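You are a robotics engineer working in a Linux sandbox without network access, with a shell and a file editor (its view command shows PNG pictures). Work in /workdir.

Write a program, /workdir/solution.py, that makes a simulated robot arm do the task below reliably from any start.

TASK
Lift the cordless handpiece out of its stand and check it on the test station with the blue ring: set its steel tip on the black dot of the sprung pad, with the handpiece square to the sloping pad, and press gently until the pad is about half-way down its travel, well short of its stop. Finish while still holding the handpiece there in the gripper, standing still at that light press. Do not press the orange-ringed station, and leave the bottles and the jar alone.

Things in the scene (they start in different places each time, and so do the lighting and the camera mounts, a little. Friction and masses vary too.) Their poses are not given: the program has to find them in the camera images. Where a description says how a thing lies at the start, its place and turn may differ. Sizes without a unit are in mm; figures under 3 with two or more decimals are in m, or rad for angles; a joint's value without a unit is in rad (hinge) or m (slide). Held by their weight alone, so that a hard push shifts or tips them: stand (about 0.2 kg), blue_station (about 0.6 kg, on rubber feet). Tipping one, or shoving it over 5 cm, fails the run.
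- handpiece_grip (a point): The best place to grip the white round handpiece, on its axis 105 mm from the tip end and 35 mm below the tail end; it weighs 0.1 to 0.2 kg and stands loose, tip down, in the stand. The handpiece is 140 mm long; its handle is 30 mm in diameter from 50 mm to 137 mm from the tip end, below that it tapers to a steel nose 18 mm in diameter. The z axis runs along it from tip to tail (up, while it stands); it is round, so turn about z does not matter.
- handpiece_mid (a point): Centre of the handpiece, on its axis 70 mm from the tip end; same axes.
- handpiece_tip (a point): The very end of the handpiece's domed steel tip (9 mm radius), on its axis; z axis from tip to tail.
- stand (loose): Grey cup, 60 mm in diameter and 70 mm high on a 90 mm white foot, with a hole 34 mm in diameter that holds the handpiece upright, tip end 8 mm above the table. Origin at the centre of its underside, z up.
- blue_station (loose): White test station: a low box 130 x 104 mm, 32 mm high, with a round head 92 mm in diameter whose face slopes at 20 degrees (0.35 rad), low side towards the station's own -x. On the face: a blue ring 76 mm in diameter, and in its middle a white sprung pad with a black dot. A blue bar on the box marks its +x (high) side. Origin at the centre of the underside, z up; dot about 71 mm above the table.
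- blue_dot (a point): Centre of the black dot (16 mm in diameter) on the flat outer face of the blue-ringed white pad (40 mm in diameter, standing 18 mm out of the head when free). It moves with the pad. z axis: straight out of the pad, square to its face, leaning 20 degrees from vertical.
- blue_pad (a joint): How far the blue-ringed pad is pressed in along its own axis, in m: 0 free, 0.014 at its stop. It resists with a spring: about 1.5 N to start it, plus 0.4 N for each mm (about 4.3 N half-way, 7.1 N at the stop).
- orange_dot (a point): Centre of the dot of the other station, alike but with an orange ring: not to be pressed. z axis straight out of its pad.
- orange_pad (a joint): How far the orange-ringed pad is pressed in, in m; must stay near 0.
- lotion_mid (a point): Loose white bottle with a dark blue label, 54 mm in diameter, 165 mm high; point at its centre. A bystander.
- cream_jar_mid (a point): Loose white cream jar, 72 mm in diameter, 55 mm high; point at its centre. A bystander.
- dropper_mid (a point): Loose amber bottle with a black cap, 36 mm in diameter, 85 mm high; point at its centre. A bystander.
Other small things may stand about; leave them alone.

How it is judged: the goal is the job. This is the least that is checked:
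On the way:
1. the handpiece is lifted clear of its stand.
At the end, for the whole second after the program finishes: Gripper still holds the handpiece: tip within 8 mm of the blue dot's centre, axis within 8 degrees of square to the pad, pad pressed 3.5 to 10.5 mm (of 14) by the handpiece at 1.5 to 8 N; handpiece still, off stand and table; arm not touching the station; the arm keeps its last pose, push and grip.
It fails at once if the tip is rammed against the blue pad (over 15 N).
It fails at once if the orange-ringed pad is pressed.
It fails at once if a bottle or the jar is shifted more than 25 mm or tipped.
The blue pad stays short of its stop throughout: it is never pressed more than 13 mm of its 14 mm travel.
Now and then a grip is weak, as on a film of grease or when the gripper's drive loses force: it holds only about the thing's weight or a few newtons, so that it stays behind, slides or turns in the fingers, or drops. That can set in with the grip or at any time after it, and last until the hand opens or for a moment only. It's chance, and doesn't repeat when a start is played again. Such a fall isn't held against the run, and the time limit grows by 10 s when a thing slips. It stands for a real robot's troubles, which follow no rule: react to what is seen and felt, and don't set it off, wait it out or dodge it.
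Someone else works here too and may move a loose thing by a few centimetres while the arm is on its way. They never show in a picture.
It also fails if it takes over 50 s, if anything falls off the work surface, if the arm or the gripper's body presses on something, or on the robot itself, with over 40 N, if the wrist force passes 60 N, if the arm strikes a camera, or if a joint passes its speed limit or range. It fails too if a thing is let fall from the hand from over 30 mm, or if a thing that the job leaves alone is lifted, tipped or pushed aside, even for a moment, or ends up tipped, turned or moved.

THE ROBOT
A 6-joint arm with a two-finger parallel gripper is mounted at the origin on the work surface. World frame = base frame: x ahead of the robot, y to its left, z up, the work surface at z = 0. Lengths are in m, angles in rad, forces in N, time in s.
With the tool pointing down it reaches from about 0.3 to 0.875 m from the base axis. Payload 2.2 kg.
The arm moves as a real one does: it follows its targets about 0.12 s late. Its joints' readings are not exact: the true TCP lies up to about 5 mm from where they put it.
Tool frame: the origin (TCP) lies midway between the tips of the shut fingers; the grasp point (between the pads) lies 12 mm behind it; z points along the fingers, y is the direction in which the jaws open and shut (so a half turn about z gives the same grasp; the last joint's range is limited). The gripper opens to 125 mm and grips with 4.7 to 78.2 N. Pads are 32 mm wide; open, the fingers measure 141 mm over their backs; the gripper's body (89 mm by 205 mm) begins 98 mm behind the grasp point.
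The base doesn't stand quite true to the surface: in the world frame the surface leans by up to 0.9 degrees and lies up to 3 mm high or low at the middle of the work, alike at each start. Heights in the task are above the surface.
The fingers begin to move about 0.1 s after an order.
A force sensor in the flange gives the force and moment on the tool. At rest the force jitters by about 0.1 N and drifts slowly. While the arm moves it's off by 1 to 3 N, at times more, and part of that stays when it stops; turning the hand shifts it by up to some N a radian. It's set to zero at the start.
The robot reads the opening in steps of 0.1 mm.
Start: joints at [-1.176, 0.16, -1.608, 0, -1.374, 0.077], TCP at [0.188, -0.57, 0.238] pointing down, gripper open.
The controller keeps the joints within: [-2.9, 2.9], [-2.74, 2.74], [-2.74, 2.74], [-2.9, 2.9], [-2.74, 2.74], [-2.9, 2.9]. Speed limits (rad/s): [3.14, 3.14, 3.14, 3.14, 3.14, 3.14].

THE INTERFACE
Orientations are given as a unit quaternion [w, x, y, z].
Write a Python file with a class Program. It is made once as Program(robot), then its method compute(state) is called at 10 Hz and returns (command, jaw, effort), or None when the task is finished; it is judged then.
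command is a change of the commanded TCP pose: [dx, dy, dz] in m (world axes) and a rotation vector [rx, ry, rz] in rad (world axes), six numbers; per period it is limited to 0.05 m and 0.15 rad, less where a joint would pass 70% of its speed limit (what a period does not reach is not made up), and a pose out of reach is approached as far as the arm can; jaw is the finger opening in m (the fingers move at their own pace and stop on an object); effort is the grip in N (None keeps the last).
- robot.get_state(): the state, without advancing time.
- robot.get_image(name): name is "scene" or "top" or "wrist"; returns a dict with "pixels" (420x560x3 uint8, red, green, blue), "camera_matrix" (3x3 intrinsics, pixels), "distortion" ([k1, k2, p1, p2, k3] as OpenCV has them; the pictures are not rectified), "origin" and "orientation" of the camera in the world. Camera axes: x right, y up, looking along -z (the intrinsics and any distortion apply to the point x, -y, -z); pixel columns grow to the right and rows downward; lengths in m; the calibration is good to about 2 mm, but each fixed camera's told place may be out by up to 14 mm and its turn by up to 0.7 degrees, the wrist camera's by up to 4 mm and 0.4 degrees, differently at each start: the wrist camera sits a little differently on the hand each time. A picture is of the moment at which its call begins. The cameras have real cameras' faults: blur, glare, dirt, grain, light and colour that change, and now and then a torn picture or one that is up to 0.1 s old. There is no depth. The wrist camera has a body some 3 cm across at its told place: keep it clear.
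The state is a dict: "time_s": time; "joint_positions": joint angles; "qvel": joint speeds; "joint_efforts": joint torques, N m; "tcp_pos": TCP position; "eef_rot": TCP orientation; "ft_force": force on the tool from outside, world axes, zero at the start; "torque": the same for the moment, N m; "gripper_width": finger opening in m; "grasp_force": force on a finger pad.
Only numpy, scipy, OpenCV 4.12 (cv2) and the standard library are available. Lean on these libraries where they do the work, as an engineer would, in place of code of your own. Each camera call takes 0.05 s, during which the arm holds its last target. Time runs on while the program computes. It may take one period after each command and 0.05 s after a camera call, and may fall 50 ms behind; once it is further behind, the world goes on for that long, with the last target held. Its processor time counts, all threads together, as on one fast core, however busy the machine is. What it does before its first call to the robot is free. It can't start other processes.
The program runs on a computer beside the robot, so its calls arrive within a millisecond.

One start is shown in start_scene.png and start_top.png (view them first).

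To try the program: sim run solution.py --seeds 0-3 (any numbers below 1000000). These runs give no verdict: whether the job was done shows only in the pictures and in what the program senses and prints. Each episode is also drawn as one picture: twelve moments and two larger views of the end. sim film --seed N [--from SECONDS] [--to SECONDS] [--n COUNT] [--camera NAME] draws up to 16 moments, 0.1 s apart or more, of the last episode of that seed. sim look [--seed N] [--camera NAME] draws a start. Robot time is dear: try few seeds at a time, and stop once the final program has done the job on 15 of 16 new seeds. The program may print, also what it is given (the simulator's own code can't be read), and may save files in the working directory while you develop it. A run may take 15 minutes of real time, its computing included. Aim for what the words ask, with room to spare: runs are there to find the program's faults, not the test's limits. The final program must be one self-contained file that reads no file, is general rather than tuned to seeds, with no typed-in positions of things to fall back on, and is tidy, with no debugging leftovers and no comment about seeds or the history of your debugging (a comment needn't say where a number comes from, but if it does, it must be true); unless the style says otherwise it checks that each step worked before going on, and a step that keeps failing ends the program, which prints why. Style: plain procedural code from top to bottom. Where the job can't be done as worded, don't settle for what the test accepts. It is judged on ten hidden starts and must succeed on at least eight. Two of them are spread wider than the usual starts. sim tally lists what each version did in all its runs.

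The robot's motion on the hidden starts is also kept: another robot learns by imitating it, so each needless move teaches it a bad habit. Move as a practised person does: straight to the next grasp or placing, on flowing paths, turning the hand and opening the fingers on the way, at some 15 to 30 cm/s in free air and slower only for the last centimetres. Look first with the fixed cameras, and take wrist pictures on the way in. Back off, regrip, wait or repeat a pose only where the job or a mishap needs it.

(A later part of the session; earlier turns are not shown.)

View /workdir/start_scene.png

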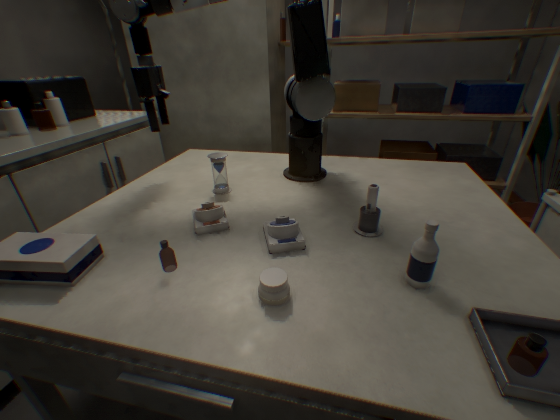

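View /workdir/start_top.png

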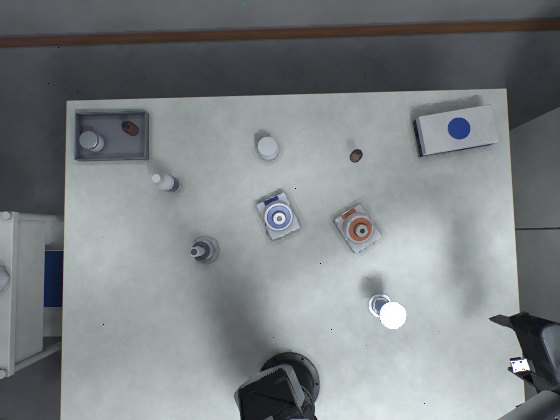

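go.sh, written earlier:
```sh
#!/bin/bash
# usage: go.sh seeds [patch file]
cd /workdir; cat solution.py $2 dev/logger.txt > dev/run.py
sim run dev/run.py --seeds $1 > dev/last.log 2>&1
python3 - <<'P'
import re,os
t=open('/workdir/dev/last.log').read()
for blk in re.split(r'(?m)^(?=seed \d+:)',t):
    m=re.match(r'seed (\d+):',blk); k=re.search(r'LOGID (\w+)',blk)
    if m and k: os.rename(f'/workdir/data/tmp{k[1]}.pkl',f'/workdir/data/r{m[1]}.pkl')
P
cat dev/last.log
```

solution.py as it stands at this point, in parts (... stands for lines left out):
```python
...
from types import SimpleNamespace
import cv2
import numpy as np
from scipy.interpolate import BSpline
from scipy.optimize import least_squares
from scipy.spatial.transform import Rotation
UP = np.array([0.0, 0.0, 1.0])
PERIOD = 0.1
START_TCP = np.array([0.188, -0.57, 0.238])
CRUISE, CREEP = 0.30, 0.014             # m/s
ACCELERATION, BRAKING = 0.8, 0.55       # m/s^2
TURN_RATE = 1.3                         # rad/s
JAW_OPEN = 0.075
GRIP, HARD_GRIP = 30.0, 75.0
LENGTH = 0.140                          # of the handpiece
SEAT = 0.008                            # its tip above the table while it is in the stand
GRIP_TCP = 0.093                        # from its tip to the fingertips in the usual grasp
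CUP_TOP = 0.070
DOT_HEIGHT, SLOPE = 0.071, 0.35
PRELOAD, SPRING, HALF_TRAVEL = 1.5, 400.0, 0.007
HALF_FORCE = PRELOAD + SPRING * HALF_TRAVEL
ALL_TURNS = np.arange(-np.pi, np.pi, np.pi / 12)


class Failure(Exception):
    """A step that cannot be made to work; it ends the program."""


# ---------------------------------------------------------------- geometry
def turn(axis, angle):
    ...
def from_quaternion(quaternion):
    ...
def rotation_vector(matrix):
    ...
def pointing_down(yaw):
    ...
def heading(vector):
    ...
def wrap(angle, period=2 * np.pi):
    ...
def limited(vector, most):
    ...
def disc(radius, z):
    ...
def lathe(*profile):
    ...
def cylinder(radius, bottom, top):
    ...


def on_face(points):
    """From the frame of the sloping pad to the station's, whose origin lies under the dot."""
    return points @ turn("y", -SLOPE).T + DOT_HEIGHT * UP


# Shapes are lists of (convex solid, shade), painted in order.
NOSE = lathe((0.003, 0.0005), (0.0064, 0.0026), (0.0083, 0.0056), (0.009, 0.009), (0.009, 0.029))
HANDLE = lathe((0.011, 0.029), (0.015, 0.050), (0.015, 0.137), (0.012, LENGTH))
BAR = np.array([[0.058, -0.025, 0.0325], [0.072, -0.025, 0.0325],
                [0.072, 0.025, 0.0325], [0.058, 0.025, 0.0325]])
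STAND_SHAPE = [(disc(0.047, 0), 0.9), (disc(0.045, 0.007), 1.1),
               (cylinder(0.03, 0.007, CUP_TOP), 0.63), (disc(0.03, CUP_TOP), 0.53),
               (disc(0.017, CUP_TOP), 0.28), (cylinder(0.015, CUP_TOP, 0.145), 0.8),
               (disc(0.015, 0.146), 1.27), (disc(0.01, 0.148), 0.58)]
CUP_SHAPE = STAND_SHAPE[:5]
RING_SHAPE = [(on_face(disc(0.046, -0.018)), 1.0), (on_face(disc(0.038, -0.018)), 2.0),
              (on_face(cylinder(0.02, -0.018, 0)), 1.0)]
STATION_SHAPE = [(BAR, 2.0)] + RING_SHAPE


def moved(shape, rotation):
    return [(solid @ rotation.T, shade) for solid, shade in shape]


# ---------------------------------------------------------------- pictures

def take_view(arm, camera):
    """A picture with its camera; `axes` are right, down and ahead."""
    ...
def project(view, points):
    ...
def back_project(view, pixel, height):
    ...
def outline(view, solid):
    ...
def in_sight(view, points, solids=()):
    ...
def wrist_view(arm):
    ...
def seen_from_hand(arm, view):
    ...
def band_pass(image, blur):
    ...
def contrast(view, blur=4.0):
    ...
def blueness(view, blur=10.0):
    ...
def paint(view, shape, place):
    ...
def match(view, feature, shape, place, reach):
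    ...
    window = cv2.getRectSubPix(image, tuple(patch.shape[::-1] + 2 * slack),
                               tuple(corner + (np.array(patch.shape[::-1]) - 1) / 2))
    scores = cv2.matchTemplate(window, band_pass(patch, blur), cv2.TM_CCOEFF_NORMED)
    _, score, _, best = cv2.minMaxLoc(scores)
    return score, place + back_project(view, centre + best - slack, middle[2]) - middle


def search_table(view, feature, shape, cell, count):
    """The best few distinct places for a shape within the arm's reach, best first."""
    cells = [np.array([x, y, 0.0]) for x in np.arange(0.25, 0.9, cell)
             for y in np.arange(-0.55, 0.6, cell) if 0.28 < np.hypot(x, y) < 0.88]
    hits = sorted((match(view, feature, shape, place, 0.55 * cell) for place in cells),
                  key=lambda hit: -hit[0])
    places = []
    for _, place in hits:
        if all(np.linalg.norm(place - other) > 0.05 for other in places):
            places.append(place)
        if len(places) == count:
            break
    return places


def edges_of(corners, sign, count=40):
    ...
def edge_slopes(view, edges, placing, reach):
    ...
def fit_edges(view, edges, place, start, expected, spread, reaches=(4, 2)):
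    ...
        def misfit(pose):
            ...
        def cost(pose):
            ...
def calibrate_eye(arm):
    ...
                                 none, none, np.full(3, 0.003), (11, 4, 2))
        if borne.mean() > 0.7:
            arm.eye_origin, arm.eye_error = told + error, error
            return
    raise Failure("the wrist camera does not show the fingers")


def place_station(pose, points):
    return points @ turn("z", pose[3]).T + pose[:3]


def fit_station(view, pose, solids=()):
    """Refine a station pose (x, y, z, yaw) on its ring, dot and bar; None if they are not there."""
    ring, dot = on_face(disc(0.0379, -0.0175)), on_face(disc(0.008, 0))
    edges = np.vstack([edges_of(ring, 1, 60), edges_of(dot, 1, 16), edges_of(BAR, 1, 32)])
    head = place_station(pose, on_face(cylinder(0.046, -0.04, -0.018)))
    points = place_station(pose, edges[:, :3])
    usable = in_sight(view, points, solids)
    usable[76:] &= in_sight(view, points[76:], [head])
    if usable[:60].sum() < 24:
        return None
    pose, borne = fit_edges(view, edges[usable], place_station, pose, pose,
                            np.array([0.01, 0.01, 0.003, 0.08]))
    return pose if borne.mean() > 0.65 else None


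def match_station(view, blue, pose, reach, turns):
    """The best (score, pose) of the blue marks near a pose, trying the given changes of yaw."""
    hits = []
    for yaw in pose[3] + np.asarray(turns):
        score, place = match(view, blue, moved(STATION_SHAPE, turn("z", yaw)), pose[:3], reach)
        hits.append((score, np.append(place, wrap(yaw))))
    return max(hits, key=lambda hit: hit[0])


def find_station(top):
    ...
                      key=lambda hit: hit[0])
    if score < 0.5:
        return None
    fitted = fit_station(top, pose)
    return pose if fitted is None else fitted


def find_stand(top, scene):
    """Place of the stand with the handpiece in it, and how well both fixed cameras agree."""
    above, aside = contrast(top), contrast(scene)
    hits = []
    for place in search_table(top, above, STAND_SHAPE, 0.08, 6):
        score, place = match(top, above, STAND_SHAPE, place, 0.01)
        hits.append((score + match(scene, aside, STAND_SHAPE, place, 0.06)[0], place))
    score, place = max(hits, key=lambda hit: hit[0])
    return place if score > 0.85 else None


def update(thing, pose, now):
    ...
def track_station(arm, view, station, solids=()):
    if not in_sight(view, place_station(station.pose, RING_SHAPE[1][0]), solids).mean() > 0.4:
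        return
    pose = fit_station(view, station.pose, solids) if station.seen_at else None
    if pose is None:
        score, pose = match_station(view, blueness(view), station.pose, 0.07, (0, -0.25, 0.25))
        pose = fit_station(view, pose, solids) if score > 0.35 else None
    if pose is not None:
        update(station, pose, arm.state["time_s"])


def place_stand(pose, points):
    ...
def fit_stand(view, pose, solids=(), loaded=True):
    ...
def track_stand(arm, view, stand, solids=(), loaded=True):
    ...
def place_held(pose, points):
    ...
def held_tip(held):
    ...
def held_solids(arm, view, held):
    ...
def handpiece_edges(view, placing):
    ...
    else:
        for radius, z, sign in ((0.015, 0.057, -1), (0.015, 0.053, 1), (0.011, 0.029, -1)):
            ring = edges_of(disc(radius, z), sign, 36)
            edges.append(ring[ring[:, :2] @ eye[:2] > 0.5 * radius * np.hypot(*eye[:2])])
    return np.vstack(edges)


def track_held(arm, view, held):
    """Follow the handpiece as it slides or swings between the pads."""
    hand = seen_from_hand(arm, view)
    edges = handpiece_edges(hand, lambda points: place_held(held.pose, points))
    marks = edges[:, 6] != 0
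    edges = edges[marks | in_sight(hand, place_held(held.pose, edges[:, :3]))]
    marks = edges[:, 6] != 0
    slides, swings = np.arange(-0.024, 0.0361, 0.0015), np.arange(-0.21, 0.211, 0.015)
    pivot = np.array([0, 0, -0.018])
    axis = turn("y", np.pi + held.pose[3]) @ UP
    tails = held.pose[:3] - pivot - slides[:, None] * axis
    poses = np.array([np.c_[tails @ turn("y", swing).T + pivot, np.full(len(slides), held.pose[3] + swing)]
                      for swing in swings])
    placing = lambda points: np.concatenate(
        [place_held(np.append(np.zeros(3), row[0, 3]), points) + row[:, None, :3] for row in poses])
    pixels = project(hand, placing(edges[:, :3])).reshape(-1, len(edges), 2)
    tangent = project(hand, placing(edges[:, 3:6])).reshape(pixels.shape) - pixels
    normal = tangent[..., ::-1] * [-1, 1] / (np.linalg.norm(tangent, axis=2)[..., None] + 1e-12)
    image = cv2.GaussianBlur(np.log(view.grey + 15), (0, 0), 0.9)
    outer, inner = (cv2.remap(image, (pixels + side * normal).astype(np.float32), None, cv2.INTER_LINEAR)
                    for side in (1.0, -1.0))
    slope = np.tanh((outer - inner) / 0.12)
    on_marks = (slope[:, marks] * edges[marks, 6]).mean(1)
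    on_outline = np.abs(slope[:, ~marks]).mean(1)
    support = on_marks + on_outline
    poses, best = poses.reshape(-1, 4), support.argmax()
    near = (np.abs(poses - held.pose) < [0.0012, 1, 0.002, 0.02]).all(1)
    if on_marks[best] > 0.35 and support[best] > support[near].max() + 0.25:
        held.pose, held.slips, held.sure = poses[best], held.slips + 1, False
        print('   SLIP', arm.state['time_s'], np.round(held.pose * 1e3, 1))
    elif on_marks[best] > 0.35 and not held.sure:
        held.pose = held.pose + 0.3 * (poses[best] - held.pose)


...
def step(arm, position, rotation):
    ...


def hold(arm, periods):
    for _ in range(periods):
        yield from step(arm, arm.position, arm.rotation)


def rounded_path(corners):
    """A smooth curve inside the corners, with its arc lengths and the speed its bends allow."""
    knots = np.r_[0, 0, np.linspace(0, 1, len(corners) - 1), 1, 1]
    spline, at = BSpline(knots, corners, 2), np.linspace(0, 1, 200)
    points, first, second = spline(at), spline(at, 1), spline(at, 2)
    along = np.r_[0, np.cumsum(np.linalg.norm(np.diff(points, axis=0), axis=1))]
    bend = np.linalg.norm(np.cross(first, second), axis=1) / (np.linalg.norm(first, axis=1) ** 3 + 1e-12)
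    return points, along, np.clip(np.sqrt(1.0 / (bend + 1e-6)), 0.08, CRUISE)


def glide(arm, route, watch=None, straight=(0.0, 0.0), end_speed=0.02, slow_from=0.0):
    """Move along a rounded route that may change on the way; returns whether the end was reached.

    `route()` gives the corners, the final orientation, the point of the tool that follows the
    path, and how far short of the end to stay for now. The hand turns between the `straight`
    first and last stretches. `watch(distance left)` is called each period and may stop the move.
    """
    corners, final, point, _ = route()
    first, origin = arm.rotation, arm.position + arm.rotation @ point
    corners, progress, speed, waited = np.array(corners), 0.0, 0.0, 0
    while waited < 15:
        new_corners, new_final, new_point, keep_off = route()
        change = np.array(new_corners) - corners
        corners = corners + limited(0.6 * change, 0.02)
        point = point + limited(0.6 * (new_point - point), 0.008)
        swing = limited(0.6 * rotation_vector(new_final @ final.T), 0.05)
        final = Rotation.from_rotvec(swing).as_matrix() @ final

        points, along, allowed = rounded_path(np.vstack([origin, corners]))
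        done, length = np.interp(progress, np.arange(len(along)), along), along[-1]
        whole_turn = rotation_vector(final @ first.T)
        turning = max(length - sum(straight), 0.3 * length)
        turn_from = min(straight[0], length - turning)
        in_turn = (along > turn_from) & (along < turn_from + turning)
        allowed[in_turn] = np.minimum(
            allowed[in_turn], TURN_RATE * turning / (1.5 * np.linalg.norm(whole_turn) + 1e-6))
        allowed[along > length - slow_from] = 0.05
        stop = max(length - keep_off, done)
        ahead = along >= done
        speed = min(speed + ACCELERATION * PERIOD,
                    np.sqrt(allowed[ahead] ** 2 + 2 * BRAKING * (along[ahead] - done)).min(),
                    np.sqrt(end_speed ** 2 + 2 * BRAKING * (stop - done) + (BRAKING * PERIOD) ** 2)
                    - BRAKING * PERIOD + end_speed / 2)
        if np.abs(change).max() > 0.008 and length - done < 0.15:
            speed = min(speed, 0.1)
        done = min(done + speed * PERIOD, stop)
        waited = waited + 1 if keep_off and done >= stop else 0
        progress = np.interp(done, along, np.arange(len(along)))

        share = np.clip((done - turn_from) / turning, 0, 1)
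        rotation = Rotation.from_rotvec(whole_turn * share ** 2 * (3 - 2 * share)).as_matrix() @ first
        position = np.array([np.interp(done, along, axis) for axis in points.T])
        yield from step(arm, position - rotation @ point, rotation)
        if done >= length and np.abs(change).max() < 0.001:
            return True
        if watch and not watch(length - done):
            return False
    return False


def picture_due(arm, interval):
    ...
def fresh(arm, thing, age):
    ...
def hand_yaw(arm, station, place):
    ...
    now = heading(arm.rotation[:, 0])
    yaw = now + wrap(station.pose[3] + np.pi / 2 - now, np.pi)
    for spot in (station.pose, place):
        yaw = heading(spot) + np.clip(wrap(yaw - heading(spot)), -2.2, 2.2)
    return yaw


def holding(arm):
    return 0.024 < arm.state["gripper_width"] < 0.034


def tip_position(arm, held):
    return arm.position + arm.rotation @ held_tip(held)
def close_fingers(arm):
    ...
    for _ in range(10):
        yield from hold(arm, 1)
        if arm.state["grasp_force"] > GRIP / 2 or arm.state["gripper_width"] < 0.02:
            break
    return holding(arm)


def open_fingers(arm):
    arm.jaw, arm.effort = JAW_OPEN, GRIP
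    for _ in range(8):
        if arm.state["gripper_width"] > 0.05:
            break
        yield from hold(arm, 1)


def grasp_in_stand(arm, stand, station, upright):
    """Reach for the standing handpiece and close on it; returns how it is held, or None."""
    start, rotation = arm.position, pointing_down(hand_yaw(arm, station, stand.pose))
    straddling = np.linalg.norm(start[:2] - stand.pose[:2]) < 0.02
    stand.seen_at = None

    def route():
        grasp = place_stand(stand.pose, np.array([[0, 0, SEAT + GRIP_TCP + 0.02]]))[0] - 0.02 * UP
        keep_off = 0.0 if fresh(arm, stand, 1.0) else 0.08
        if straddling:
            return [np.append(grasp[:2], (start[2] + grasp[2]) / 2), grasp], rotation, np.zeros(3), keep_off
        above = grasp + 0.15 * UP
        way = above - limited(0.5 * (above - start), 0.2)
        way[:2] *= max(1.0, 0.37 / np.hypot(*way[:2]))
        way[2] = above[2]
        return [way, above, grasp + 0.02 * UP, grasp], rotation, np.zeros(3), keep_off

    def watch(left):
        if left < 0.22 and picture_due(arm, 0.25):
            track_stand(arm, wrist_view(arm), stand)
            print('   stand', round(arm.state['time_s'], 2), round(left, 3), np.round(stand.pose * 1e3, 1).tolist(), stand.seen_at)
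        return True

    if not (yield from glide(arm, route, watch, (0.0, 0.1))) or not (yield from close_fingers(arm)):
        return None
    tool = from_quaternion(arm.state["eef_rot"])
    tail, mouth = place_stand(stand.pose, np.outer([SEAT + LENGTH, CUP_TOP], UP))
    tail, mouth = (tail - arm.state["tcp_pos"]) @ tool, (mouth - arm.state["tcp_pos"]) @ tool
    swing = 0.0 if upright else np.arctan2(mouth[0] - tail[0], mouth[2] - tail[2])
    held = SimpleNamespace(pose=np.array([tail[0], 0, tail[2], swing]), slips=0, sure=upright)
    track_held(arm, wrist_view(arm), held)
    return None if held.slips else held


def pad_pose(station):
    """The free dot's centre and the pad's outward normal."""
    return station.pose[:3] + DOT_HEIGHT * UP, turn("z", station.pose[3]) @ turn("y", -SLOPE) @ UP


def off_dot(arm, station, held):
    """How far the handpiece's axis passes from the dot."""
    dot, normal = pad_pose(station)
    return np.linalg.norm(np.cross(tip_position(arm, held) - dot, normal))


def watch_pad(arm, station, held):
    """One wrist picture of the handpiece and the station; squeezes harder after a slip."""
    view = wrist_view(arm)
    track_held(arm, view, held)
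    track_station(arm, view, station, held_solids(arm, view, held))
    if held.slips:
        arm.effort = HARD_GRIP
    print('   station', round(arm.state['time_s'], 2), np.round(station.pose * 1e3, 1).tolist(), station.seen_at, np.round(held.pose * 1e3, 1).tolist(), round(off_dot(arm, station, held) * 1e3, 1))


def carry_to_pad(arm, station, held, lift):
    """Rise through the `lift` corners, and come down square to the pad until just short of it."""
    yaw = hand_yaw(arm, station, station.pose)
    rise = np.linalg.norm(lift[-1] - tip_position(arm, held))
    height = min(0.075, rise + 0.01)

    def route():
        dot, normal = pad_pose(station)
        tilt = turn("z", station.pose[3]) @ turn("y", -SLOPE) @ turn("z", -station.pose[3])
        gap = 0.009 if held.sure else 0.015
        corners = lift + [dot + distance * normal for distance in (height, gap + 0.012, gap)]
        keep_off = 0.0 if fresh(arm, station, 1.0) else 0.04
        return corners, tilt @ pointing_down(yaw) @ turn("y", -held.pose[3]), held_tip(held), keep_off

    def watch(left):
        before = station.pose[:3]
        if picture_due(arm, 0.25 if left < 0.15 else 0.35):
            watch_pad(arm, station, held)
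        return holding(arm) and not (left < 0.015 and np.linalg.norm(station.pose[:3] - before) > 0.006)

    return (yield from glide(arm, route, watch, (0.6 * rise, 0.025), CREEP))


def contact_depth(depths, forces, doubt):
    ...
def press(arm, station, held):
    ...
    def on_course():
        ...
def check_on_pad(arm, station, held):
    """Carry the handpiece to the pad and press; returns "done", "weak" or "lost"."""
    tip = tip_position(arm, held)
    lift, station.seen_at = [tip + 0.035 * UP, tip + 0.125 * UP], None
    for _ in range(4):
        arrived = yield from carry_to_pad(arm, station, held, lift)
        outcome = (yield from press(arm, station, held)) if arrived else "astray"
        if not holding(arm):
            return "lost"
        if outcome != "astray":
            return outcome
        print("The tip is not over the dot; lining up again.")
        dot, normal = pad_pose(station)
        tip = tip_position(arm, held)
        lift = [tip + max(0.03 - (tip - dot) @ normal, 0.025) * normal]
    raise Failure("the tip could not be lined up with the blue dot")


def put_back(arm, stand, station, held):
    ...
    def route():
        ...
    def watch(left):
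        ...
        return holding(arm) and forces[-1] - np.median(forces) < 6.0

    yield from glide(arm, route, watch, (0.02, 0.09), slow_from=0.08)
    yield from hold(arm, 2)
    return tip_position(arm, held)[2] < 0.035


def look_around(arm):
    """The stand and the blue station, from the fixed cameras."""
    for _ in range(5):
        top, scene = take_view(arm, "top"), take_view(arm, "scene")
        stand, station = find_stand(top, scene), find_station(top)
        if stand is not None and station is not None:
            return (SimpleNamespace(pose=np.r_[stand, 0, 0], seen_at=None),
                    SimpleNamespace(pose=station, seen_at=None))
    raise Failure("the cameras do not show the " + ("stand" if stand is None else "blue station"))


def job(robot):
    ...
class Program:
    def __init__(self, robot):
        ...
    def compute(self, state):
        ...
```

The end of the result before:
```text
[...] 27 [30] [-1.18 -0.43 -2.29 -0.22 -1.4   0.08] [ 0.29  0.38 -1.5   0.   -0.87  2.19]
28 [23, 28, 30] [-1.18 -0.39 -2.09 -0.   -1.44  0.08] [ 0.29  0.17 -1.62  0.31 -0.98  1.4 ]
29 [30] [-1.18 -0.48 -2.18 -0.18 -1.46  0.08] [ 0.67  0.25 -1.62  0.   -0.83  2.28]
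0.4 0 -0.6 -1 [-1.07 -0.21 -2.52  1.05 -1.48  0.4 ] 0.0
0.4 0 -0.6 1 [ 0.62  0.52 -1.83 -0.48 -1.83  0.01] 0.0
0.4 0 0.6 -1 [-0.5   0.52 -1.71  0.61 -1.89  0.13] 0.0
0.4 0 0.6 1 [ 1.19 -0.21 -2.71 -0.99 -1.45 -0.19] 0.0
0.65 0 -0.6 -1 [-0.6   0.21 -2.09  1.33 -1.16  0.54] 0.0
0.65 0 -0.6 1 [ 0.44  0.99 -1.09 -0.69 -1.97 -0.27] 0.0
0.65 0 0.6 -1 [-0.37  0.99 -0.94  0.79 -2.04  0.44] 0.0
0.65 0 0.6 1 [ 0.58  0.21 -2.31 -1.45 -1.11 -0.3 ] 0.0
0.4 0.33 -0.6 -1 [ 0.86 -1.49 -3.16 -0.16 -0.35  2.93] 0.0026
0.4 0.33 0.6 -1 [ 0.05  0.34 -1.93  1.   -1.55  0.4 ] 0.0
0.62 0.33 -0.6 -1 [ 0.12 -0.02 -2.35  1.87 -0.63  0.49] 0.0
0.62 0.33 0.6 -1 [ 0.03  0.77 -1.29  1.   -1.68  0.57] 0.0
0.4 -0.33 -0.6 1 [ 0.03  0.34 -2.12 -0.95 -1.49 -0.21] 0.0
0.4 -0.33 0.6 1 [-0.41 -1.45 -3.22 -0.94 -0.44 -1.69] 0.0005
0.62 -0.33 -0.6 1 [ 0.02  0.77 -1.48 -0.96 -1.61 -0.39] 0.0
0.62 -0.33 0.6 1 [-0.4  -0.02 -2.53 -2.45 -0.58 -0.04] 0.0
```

```bash
cd /workdir; cp solution.py dev/v2.py; python3 - <<'E'
s=open('solution.py').read()
def rep(a,b,new):
    global s
    i=s.index(a); j=s.index(b,i); s=s[:i]+new+s[j:]
def sub(a,b):
    global s
    assert a in s,a
    s=s.replace(a,b)
sub("STATION_SHAPE = [(BAR, 2.0)] + RING_SHAPE\n",'''STATION_SHAPE = [(BAR, 2.0)] + RING_SHAPE
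BAND = cylinder(0.015, 0.053, 0.057)
LYING_SHAPE = [(lay_down(lathe((0.012, 0), (0.02, 0.04), (0.02, 0.143))) * [1, 1, 0], 0.85),
               (lay_down(NOSE), 0.45), (lay_down(HANDLE), 1.2), (lay_down(BAND[BAND[:, 0] > 0]), 0.55)]
''')
sub("# Shapes are lists",'''def lay_down(points):
    """From the handpiece's frame to one under its middle as it lies with its tip towards +x."""
    return (points - LENGTH / 2 * UP) @ turn("y", -np.pi / 2).T + 0.015 * UP


# Shapes are lists''')
sub("def place_station(pose, points):\n",'def on_table(pose, points):\n    """Points of a thing that rests at pose (x, y, z, yaw)."""\n')
s=s.replace("place_station","on_table")
rep("def match_station(","def find_stand",'''def find_station(top, tint=1):
    """Pose of the blue station (or, with tint -1, the orange one) in the top picture, or None."""
    image, blur = blueness(top)
    colour = tint * image, blur
    score, pose = max((match_turned(top, colour, STATION_SHAPE, np.append(place, 0), 0.03, ALL_TURNS)
                       for place in search_table(top, colour, RING_SHAPE, 0.15, 3)),
                      key=lambda hit: hit[0])
    if score < 0.5:
        return None
    fitted = fit_station(top, pose)
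    return pose if fitted is None else fitted


''')
sub("match_station(view, blueness(view), station.pose, 0.07, (0, -0.25, 0.25))","match_turned(view, blueness(view), STATION_SHAPE, station.pose, 0.07, SMALL_TURNS)")
sub("ALL_TURNS = np.arange(-np.pi, np.pi, np.pi / 12)\n","ALL_TURNS, SMALL_TURNS = np.arange(-np.pi, np.pi, np.pi / 16), np.array([0, -0.2, 0.2])\nPICK_TILT = 0.45                        # of the hand when it takes a lying handpiece\n")
sub("def search_table(",'''def match_turned(view, feature, shape, pose, reach, turns):
    """As `match`, also trying the given changes of yaw; returns (score, best pose)."""
    hits = []
    for yaw in pose[3] + turns:
        turned = [(solid @ turn("z", yaw).T, shade) for solid, shade in shape]
        score, place = match(view, feature, turned, pose[:3], reach)
        hits.append((score, np.append(place, wrap(yaw))))
    return max(hits, key=lambda hit: hit[0])


def search_table(''')
rep("def moved(shape","# ------","")
sub("def track_held(arm, view, held):\n    \"\"\"Follow the handpiece as it slides or swings between the pads.\"\"\"",'''def place_lying(pose, points):
    return on_table(pose, lay_down(points))


def find_lying(top, first_top, near):
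    """Pose of a handpiece that lies within 0.3 m of `near` and was not there at first, or None."""
    now, before, hits = contrast(top), contrast(first_top), []
    for x in np.arange(-0.24, 0.25, 0.16):
        for y in np.arange(-0.24, 0.25, 0.16):
            cell = np.array([near[0] + x, near[1] + y, 0, 0])
            for turns in np.split(ALL_TURNS, 8):
                _, pose = match_turned(top, now, LYING_SHAPE, cell, 0.085, turns)
                score, pose = match_turned(top, now, LYING_SHAPE, pose, 0.006, SMALL_TURNS / 3)
                if score > 0.4:
                    old = match_turned(first_top, before, LYING_SHAPE, pose, 0.003, np.zeros(1))[0]
                    hits.append((score - max(old - 0.2, 0), pose))
    score, pose = max(hits, key=lambda hit: hit[0], default=(0, None))
    print('   lying', sorted([(round(h[0], 2), np.round(h[1], 2).tolist()) for h in hits])[-4:])
    return pose if score > 0.5 else None


def track_lying(arm, view, lying):
    if not in_sight(view, place_lying(lying.pose, HANDLE)).mean() > 0.4:
        return
    pose = lying.pose
    if not fresh(arm, lying, 0.6):
        feature = contrast(view, 8.0)
        for reach, turns in ((0.05, SMALL_TURNS), (0.01, SMALL_TURNS / 3)):
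            score, pose = match_turned(view, feature, LYING_SHAPE, pose, reach, turns)
        if score < 0.35:
            return
    edges = handpiece_edges(view, lambda points: place_lying(pose, points))
    edges = edges[in_sight(view, place_lying(pose, edges[:, :3]))]
    if len(edges) > 50:
        pose, borne = fit_edges(view, edges, place_lying, pose, pose,
                                np.array([0.01, 0.01, 0.001, 0.1]), (5, 3, 2))
        print('   lyfit', np.round(pose * 1e3, 1).tolist(), borne.mean())
        if borne.mean() > 0.55:
            update(lying, pose, arm.state["time_s"])


def track_held(arm, view, held, refine=True):
    """Follow the handpiece as it slides or swings between the pads."""''')
sub("elif on_marks[best] > 0.35 and not held.sure:","elif on_marks[best] > 0.35 and refine and not held.sure:")
sub("def watch_pad(arm, station, held):","def watch_pad(arm, station, held, refine=False):")
sub("    track_held(arm, view, held)\n    track_station","    track_held(arm, view, held, refine)\n    track_station")
sub("0.35):\n            watch_pad(arm, station, held)\n        return holding","0.35):\n            watch_pad(arm, station, held, refine=left > 0.03)\n        return holding")
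sub("def rounded_path(",'''def settle(arm):
    """Come to rest, and take up the arm's real pose in case it could not follow its targets."""
    yield from hold(arm, 3)
    if np.linalg.norm(arm.state["tcp_pos"] - arm.position) > 0.003:
        arm.position, arm.rotation = arm.state["tcp_pos"], from_quaternion(arm.state["eef_rot"])


def split_turn(rotation, place):
    """A hand orientation as a yaw, counted so that the last joint keeps to its range, and a lean."""
    yaw = heading(place) + wrap(heading(rotation[:, 1]) + np.pi / 2 - heading(place))
    return yaw, turn("z", -yaw) @ rotation


def rounded_path(''')
sub("    first, origin = arm.rotation, arm.position + arm.rotation @ point\n","    origin = arm.position + arm.rotation @ point\n    first_yaw, first_lean = split_turn(arm.rotation, arm.position)\n")
sub("        whole_turn = rotation_vector(final @ first.T)\n","        yaw, lean = split_turn(final, corners[-1])\n        whole_turn = np.append(rotation_vector(lean @ first_lean.T), yaw - first_yaw)\n")
sub("        rotation = Rotation.from_rotvec(whole_turn * share ** 2 * (3 - 2 * share)).as_matrix() @ first\n",
"        turned = whole_turn * share ** 2 * (3 - 2 * share)\n        rotation = turn(\"z\", first_yaw + turned[3]) @ Rotation.from_rotvec(turned[:3]).as_matrix() @ first_lean\n")
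sub('''    dot, normal = pad_pose(station)
    return np.linalg.norm(np.cross(tip_position(arm, held) - dot, normal))''','''    dot, normal = pad_pose(station)
    tip = arm.state["tcp_pos"] + from_quaternion(arm.state["eef_rot"]) @ held_tip(held)
    return np.linalg.norm(np.cross(tip - dot, normal))''')
sub('''    yaw = hand_yaw(arm, station, station.pose)
    rise =''','''    yaw = sideways_yaw(station) if held.sideways else hand_yaw(arm, station, station.pose)
    rise =''')
sub("def holding(arm):",'''def sideways_yaw(station):
    """With the handpiece held from the side, the hand leans across the arm, towards mid-table."""
    return heading(station.pose) - np.copysign(np.pi / 2, station.pose[1])


def holding(arm):''')
sub("slips=0, sure=upright)","slips=0, sure=upright,\n                           sideways=False)")
sub("def pad_pose(station):",'''def finger_room(lying, along, stand, stations):
    """Least gap from the open fingers to the stand and the stations, gripping `along` from the tip."""
    spots = on_table(lying.pose, np.array([[LENGTH / 2 - along + x, y, 0]
                                           for x in (-0.035, -0.01, 0.016) for y in (-0.036, 0.036)]))
    gaps = [np.linalg.norm((spots - stand.pose[:3])[:, :2], axis=1) - 0.045]
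    for pose in stations:
        local = (spots - pose[:3]) @ turn("z", pose[3]) - [0.009, 0, 0]
        gaps.append((np.abs(local[:, :2]) - [0.065, 0.052]).max(1))
    return np.min(gaps)


def grasp_lying(arm, lying, stand, stations):
    """Take the handpiece from the table, the hand leaning back over its tail; None if that fails."""
    start, forces = arm.position, []
    arm.jaw, along = 0.05, 0.095

    def route():
        grasp = place_lying(lying.pose, along * UP) - 0.004 * UP
        yaw = heading(grasp) + np.clip(wrap(lying.pose[3] - heading(grasp)), -2.7, 2.7)
        rotation = pointing_down(yaw) @ turn("y", PICK_TILT)
        above = grasp - 0.06 * rotation[:, 2]
        above[2] = max(start[2], 0.2)
        corners = [(start + above) / 2, above, grasp - 0.07 * rotation[:, 2], grasp]
        ready = fresh(arm, lying, 2.0) and finger_room(lying, along, stand, stations) > -0.003
        return corners, rotation, np.zeros(3), 0.0 if ready else 0.12

    def watch(left):
        nonlocal along
        if 0.02 < left < 0.2 and picture_due(arm, 0.25):
            track_lying(arm, wrist_view(arm), lying)
        if left > 0.1:
            along = max((0.095, 0.085, 0.105, 0.075, 0.115, 0.065),
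                        key=lambda s: min(finger_room(lying, s, stand, stations), 0.015))
        forces.append(arm.state["ft_force"][2])
        return left > 0.1 or forces[-1] - np.median(forces) < 6.0

    arrived = yield from glide(arm, route, watch, (0.0, 0.12), 0.005, slow_from=0.04)
    if not arrived and arm.position[2] > lying.pose[2] + 0.018:
        return None
    yield from step(arm, arm.position + (0.0 if arrived else 0.004) * UP, arm.rotation)
    if not (yield from close_fingers(arm)):
        return None
    arm.effort = HARD_GRIP
    tail = (place_lying(lying.pose, LENGTH * UP) - arm.state["tcp_pos"]) @ from_quaternion(arm.state["eef_rot"])
    return SimpleNamespace(pose=np.array([tail[0], 0, tail[2], np.pi / 2 - PICK_TILT]), slips=0,
                           sure=False, sideways=True)


def move_over(arm, place, yaw, watch=None):
    """Rise clear of everything on the table and go over a place with the hand upright."""
    top, goal = np.append(arm.position[:2], max(arm.position[2] + 0.02, 0.23)), np.append(place[:2], 0.23)
    corners = [(arm.position + top) / 2, top, goal]
    rise = top[2] - arm.position[2]
    yield from glide(arm, lambda: (corners, pointing_down(yaw), np.zeros(3), 0.0), watch, (0.6 * rise, 0.0))


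def pad_pose(station):''')
sub('''    tip = tip_position(arm, held)
    lift, station.seen_at = [tip + 0.035 * UP, tip + 0.125 * UP], None
''','''    if held.sideways:
        yaw = sideways_yaw(station)

        def watch(_):
            if picture_due(arm, 0.35):
                watch_pad(arm, station, held, refine=True)
            return holding(arm)

        yield from move_over(arm, station.pose[:3] - turn("z", yaw) @ held_tip(held), yaw, watch)
    tip = tip_position(arm, held)
    lift = [tip + 0.01 * UP] if held.sideways else [tip + 0.035 * UP, tip + 0.125 * UP]
    station.seen_at = None
''')
sub("    height = min(0.075, rise + 0.01)\n","    height = min(0.075, max(rise + 0.01, np.linalg.norm(lift[-1] - pad_pose(station)[0])))\n")
rep("def look_around(","class Program",'''def tracked(pose):
    return SimpleNamespace(pose=pose, seen_at=None)


def look_around(arm):
    """The stand and the blue station, from the fixed cameras, and the top picture they are in."""
    for _ in range(5):
        top, scene = take_view(arm, "top"), take_view(arm, "scene")
        stand, station = find_stand(top, scene), find_station(top)
        if stand is not None and station is not None:
            return tracked(np.r_[stand, 0, 0]), tracked(station), top
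    raise Failure("the cameras do not show the " + ("stand" if stand is None else "blue station"))


def look_again(arm, stand, first_top, near):
    """After a mishap: the lying handpiece, or None if it is in the stand, whose place is renewed."""
    stand.seen_at = None
    for _ in range(2):
        track_stand(arm, wrist_view(arm), stand)
        if stand.seen_at:
            return None
    for swing in (0.0, 0.8, -0.8):
        if swing:
            bearing = heading(near) - swing * np.copysign(1, near[1])
            yield from move_over(arm, turn("z", bearing) @ [0.45, 0, 0], bearing)
            yield from settle(arm)
        top = take_view(arm, "top")
        pose = find_lying(top, first_top, near)
        if pose is not None:
            return tracked(pose)
        place = find_stand(top, take_view(arm, "scene")) if swing else None
        if place is not None and np.linalg.norm(place - stand.pose[:3]) < 0.1:
            stand.pose = np.r_[place, 0, 0]
            return None
    raise Failure("the handpiece is nowhere to be seen")


def job(robot):
    state = robot.get_state()
    rotation = pointing_down(heading(from_quaternion(state["eef_rot"])[:, 0]))
    arm = SimpleNamespace(robot=robot, state=state, position=START_TCP, rotation=rotation,
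                          jaw=JAW_OPEN, effort=GRIP, pictured_at=0.0)
    calibrate_eye(arm)
    stand, station, first_top = look_around(arm)
    lying = None
    for attempt in range(4):
        if lying is None:
            held = yield from grasp_in_stand(arm, stand, station, upright=attempt == 0)
        else:
            stations = [pose for pose in (station.pose, find_station(first_top, -1)) if pose is not None]
            held = yield from grasp_lying(arm, lying, stand, stations)
        outcome = "missed" if held is None else (yield from check_on_pad(arm, station, held))
        if outcome == "done":
            return
        print("Outcome", outcome, arm.state['time_s'])
        if outcome == "weak":
            if held.sideways:
                raise Failure("the grip from the side is too weak for the press")
            if not (yield from put_back(arm, stand, station, held)) and holding(arm):
                raise Failure("the handpiece would not go back into its stand")
        arm.jaw, arm.effort = JAW_OPEN if arm.position[2] > 0.05 else 0.05, GRIP
        yield from settle(arm)
        near = arm.position
        if near[2] < 0.07:
            yield from move_over(arm, near, split_turn(arm.rotation, near)[0])
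        lying = yield from look_again(arm, stand, first_top, near)
    raise Failure("no grip on the handpiece held")


''')
rep("def open_fingers(arm):","def grasp_in_stand","")
open('solution.py','w').write(s)
E
F="grep -v -e printed -e LOGID -e None"; dev/go.sh 26,22,29,25 dev/p_drop.txt | $F | grep -v -e ' stand '
```

```text
seed 26: ran (29.18 s, 2.53 s of it while the program computed)
  peaks (forces smoothed over 0.04 s; joint_speed as a share of its limit): {'wrist_N': 4.97, 'joint_speed': 0.7}
       station 5.9 [557.5, -245.6, 2.4, -323.0] 5.9 [0.4, 0.0, -46.0, 0.0] 133.6
       station 6.15 [557.8, -244.9, 1.9, -325.8] 6.15 [0.4, 0.0, -46.0, 0.0] 87.5
    Outcome lost 6.15
       lying [(0.7, [0.69, 0.02, -0.0, 2.49]), (0.71, [0.62, 0.11, -0.0, -1.18]), (0.71, [0.66, 0.0, -0.0, 1.77]), (0.71, [0.67, 0.01, -0.0, 2.09])]
    Outcome missed 13.3083
       lying [(0.65, [0.64, 0.12, -0.0, -1.57]), (0.65, [0.65, 0.11, -0.0, -1.7]), (0.65, [0.65, 0.12, -0.0, -1.57]), (0.65, [0.66, 0.11, -0.0, -1.83])]
    Outcome missed 20.2
       lying [(0.67, [0.65, 0.0, -0.0, 1.7]), (0.67, [0.67, 0.01, -0.0, 1.96]), (0.68, [0.65, 0.0, -0.0, 1.77]), (0.68, [0.66, 0.0, -0.0, 1.83])]
    Outcome missed 26.775
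       lying [(0.65, [0.61, 0.1, -0.0, -0.85]), (0.65, [0.65, 0.11, -0.0, -1.7]), (0.66, [0.62, 0.11, -0.0, -1.18]), (0.67, [0.62, 0.11, -0.0, -1.18])]
    Giving up: no grip on the handpiece held
seed 22: ran (25.46 s, 2.46 s of it while the program computed)
  peaks (forces smoothed over 0.04 s; joint_speed as a share of its limit): {'wrist_N': 5.15, 'joint_speed': 0.7}
       station 5.33 [541.7, 83.7, 2.4, 350.1] 5.3333 [-0.3, 0.0, -46.0, 0.0] 37.0
    Outcome lost 5.4833
       lying [(0.66, [0.5, -0.18, -0.0, 0.13]), (0.66, [0.51, -0.2, -0.0, 0.52]), (0.67, [0.61, -0.14, -0.0, -2.62]), (0.68, [0.6, -0.13, -0.0, -2.36])]
       lyfit [588.4, -126.7, -0.1, -2151.2] 0.25
       lyfit [590.0, -128.2, 0.2, -2281.8] 0.13725490196078433
    Outcome missed 10.3
       lying [(0.48, [0.56, -0.12, -0.0, -1.64]), (0.51, [0.5, -0.16, -0.0, -0.13]), (0.53, [0.51, -0.21, -0.0, 0.72]), (0.54, [0.51, -0.2, -0.0, 0.52])]
    Outcome missed 16.6417
       lying [(0.64, [0.61, -0.18, -0.0, 3.01]), (0.65, [0.61, -0.17, -0.0, -3.07]), (0.68, [0.6, -0.13, -0.0, -2.42]), (0.68, [0.61, -0.15, -0.0, -2.68])]
    Outcome missed 23.2167
       lying [(0.5, [0.51, -0.2, -0.0, 0.52]), (0.5, [0.52, -0.21, -0.0, 0.72]), (0.51, [0.5, -0.19, -0.0, 0.26]), (0.52, [0.88, 0.11, -0.0, 0.0])]
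    Giving up: no grip on the handpiece held
seed 29: ran (24.77 s, 2.62 s of it while the program computed)
  peaks (forces smoothed over 0.04 s; joint_speed as a share of its limit): {'wrist_N': 4.09, 'joint_speed': 0.51}
       station 6.08 [588.8, 59.3, 2.9, -118.0] 6.0833 [0.1, 0.0, -46.1, 0.0] 187.6
       SLIP 6.3333 [  -1.6    0.   -10.2 -210. ]
       station 6.33 [587.9, 59.5, 2.3, -113.4] 6.3333 [-1.6, 0.0, -10.2, -210.0] 157.0
       station 6.58 [586.8, 59.9, 0.7, -116.4] 6.5833 [-1.6, 0.0, -10.2, -210.0] 87.0
    Outcome lost 6.7333
       lying [(0.57, [0.38, 0.02, -0.0, -0.13]), (0.57, [0.38, 0.02, -0.0, -0.13]), (0.58, [0.38, 0.01, -0.0, 0.07]), (0.6, [0.38, -0.0, -0.0, 0.2])]
    Outcome missed 12.2083
       lying [(0.51, [0.48, 0.29, -0.0, 1.44]), (0.53, [0.44, 0.31, -0.0, 0.52]), (0.57, [0.49, 0.29, -0.0, 1.77]), (0.57, [0.5, 0.29, -0.0, 1.77])]
    Outcome missed 17.5333
       lying [(0.5, [0.48, 0.28, -0.0, 1.44]), (0.52, [0.43, 0.34, -0.0, 0.0]), (0.52, [0.43, 0.35, -0.0, -0.13]), (0.53, [0.54, 0.35, -0.0, -3.01])]
       lyfit [535.4, 319.3, 0.2, 2950.5] 0.25
       lyfit [534.4, 322.5, 0.3, 3045.7] 0.2672413793103448
       lyfit [532.3, 320.7, 0.0, 3022.2] 0.33980582524271846
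       lyfit [531.5, 325.2, -0.1, 3082.5] 0.29906542056074764
       lyfit [499.6, 327.5, -0.1, -2894.1] 0.29310344827586204
       lyfit [498.1, 326.8, 0.2, -2930.8] 0.3017241379310345
       lyfit [498.7, 330.4, -0.1, -2743.9] 0.3103448275862069
       lyfit [498.2, 326.7, 0.0, -2915.7] 0.2672413793103448
       lyfit [499.4, 328.6, -0.2, -2884.7] 0.3448275862068966
       lyfit [494.1, 331.9, 0.0, -2787.8] 0.25862068965517243
       lyfit [498.5, 327.0, 0.1, -2934.7] 0.25862068965517243
    Outcome missed 22.4667
       lying [(0.5, [0.43, 0.33, -0.0, 0.13]), (0.53, [0.48, 0.28, -0.0, 1.44]), (0.54, [0.52, 0.3, -0.0, 2.29]), (0.59, [0.5, 0.28, -0.0, 1.77])]
    Giving up: no grip on the handpiece held
seed 25: ran (28.29 s, 3.44 s of it while the program computed)
  peaks (forces smoothed over 0.04 s; joint_speed as a share of its limit): {'wrist_N': 4.59, 'joint_speed': 0.55}
       station 4.6 [411.6, -95.8, -0.3, 299.6] 4.6 [-0.3, 0.0, -46.1, 0.0] 31.6
    Outcome lost 4.75
       lying [(0.59, [0.37, -0.29, -0.0, -1.83]), (0.59, [0.37, -0.29, -0.0, -1.83]), (0.59, [0.37, -0.29, -0.0, -1.77]), (0.6, [0.41, -0.36, -0.0, 2.75])]
       lyfit [407.4, -362.0, 0.0, 2625.7] 0.16822429906542055
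       lyfit [410.5, -342.9, 0.1, 2994.1] 0.27835051546391754
    Outcome missed 10.525
       lying [(0.49, [0.31, -0.31, -0.0, -0.59]), (0.49, [0.33, -0.29, -0.0, -1.05]), (0.53, [0.14, -0.11, -0.0, 3.01]), (0.53, [0.14, -0.11, -0.0, 3.07])]
    Outcome missed 15.6667
       lying [(0.56, [0.26, -0.17, -0.0, 1.57]), (0.56, [0.39, -0.39, -0.0, 2.23]), (0.59, [0.41, -0.35, -0.0, 3.07]), (0.62, [0.41, -0.35, -0.0, 2.95])]
       lyfit [409.4, -344.7, -0.1, 2959.2] 0.14953271028037382
       lyfit [405.2, -351.2, -0.0, 2804.1] 0.11206896551724138
       lyfit [402.2, -352.3, 0.1, 2815.4] 0.12931034482758622
    Outcome missed 20.65
       lying [(0.47, [0.31, -0.3, -0.0, -0.46]), (0.47, [0.34, -0.27, -0.0, -1.18]), (0.47, [0.49, -0.32, -0.0, -0.39]), (0.48, [0.54, -0.29, -0.0, -1.57])]
       lying [(0.6, [0.41, -0.36, -0.0, 2.75]), (0.61, [0.36, -0.29, -0.0, -1.64]), (0.61, [0.41, -0.36, -0.0, 2.75]), (0.62, [0.37, -0.29, -0.0, -1.83])]
    Giving up: no grip on the handpiece held
seed 22 drawn, picture: /workdir/pics/film_79_22.png
seed 25 drawn, picture: /workdir/pics/film_79_25.png
seed 26 drawn, picture: /workdir/pics/film_79_26.png
seed 29 drawn, picture: /workdir/pics/film_79_29.png
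4 run
```

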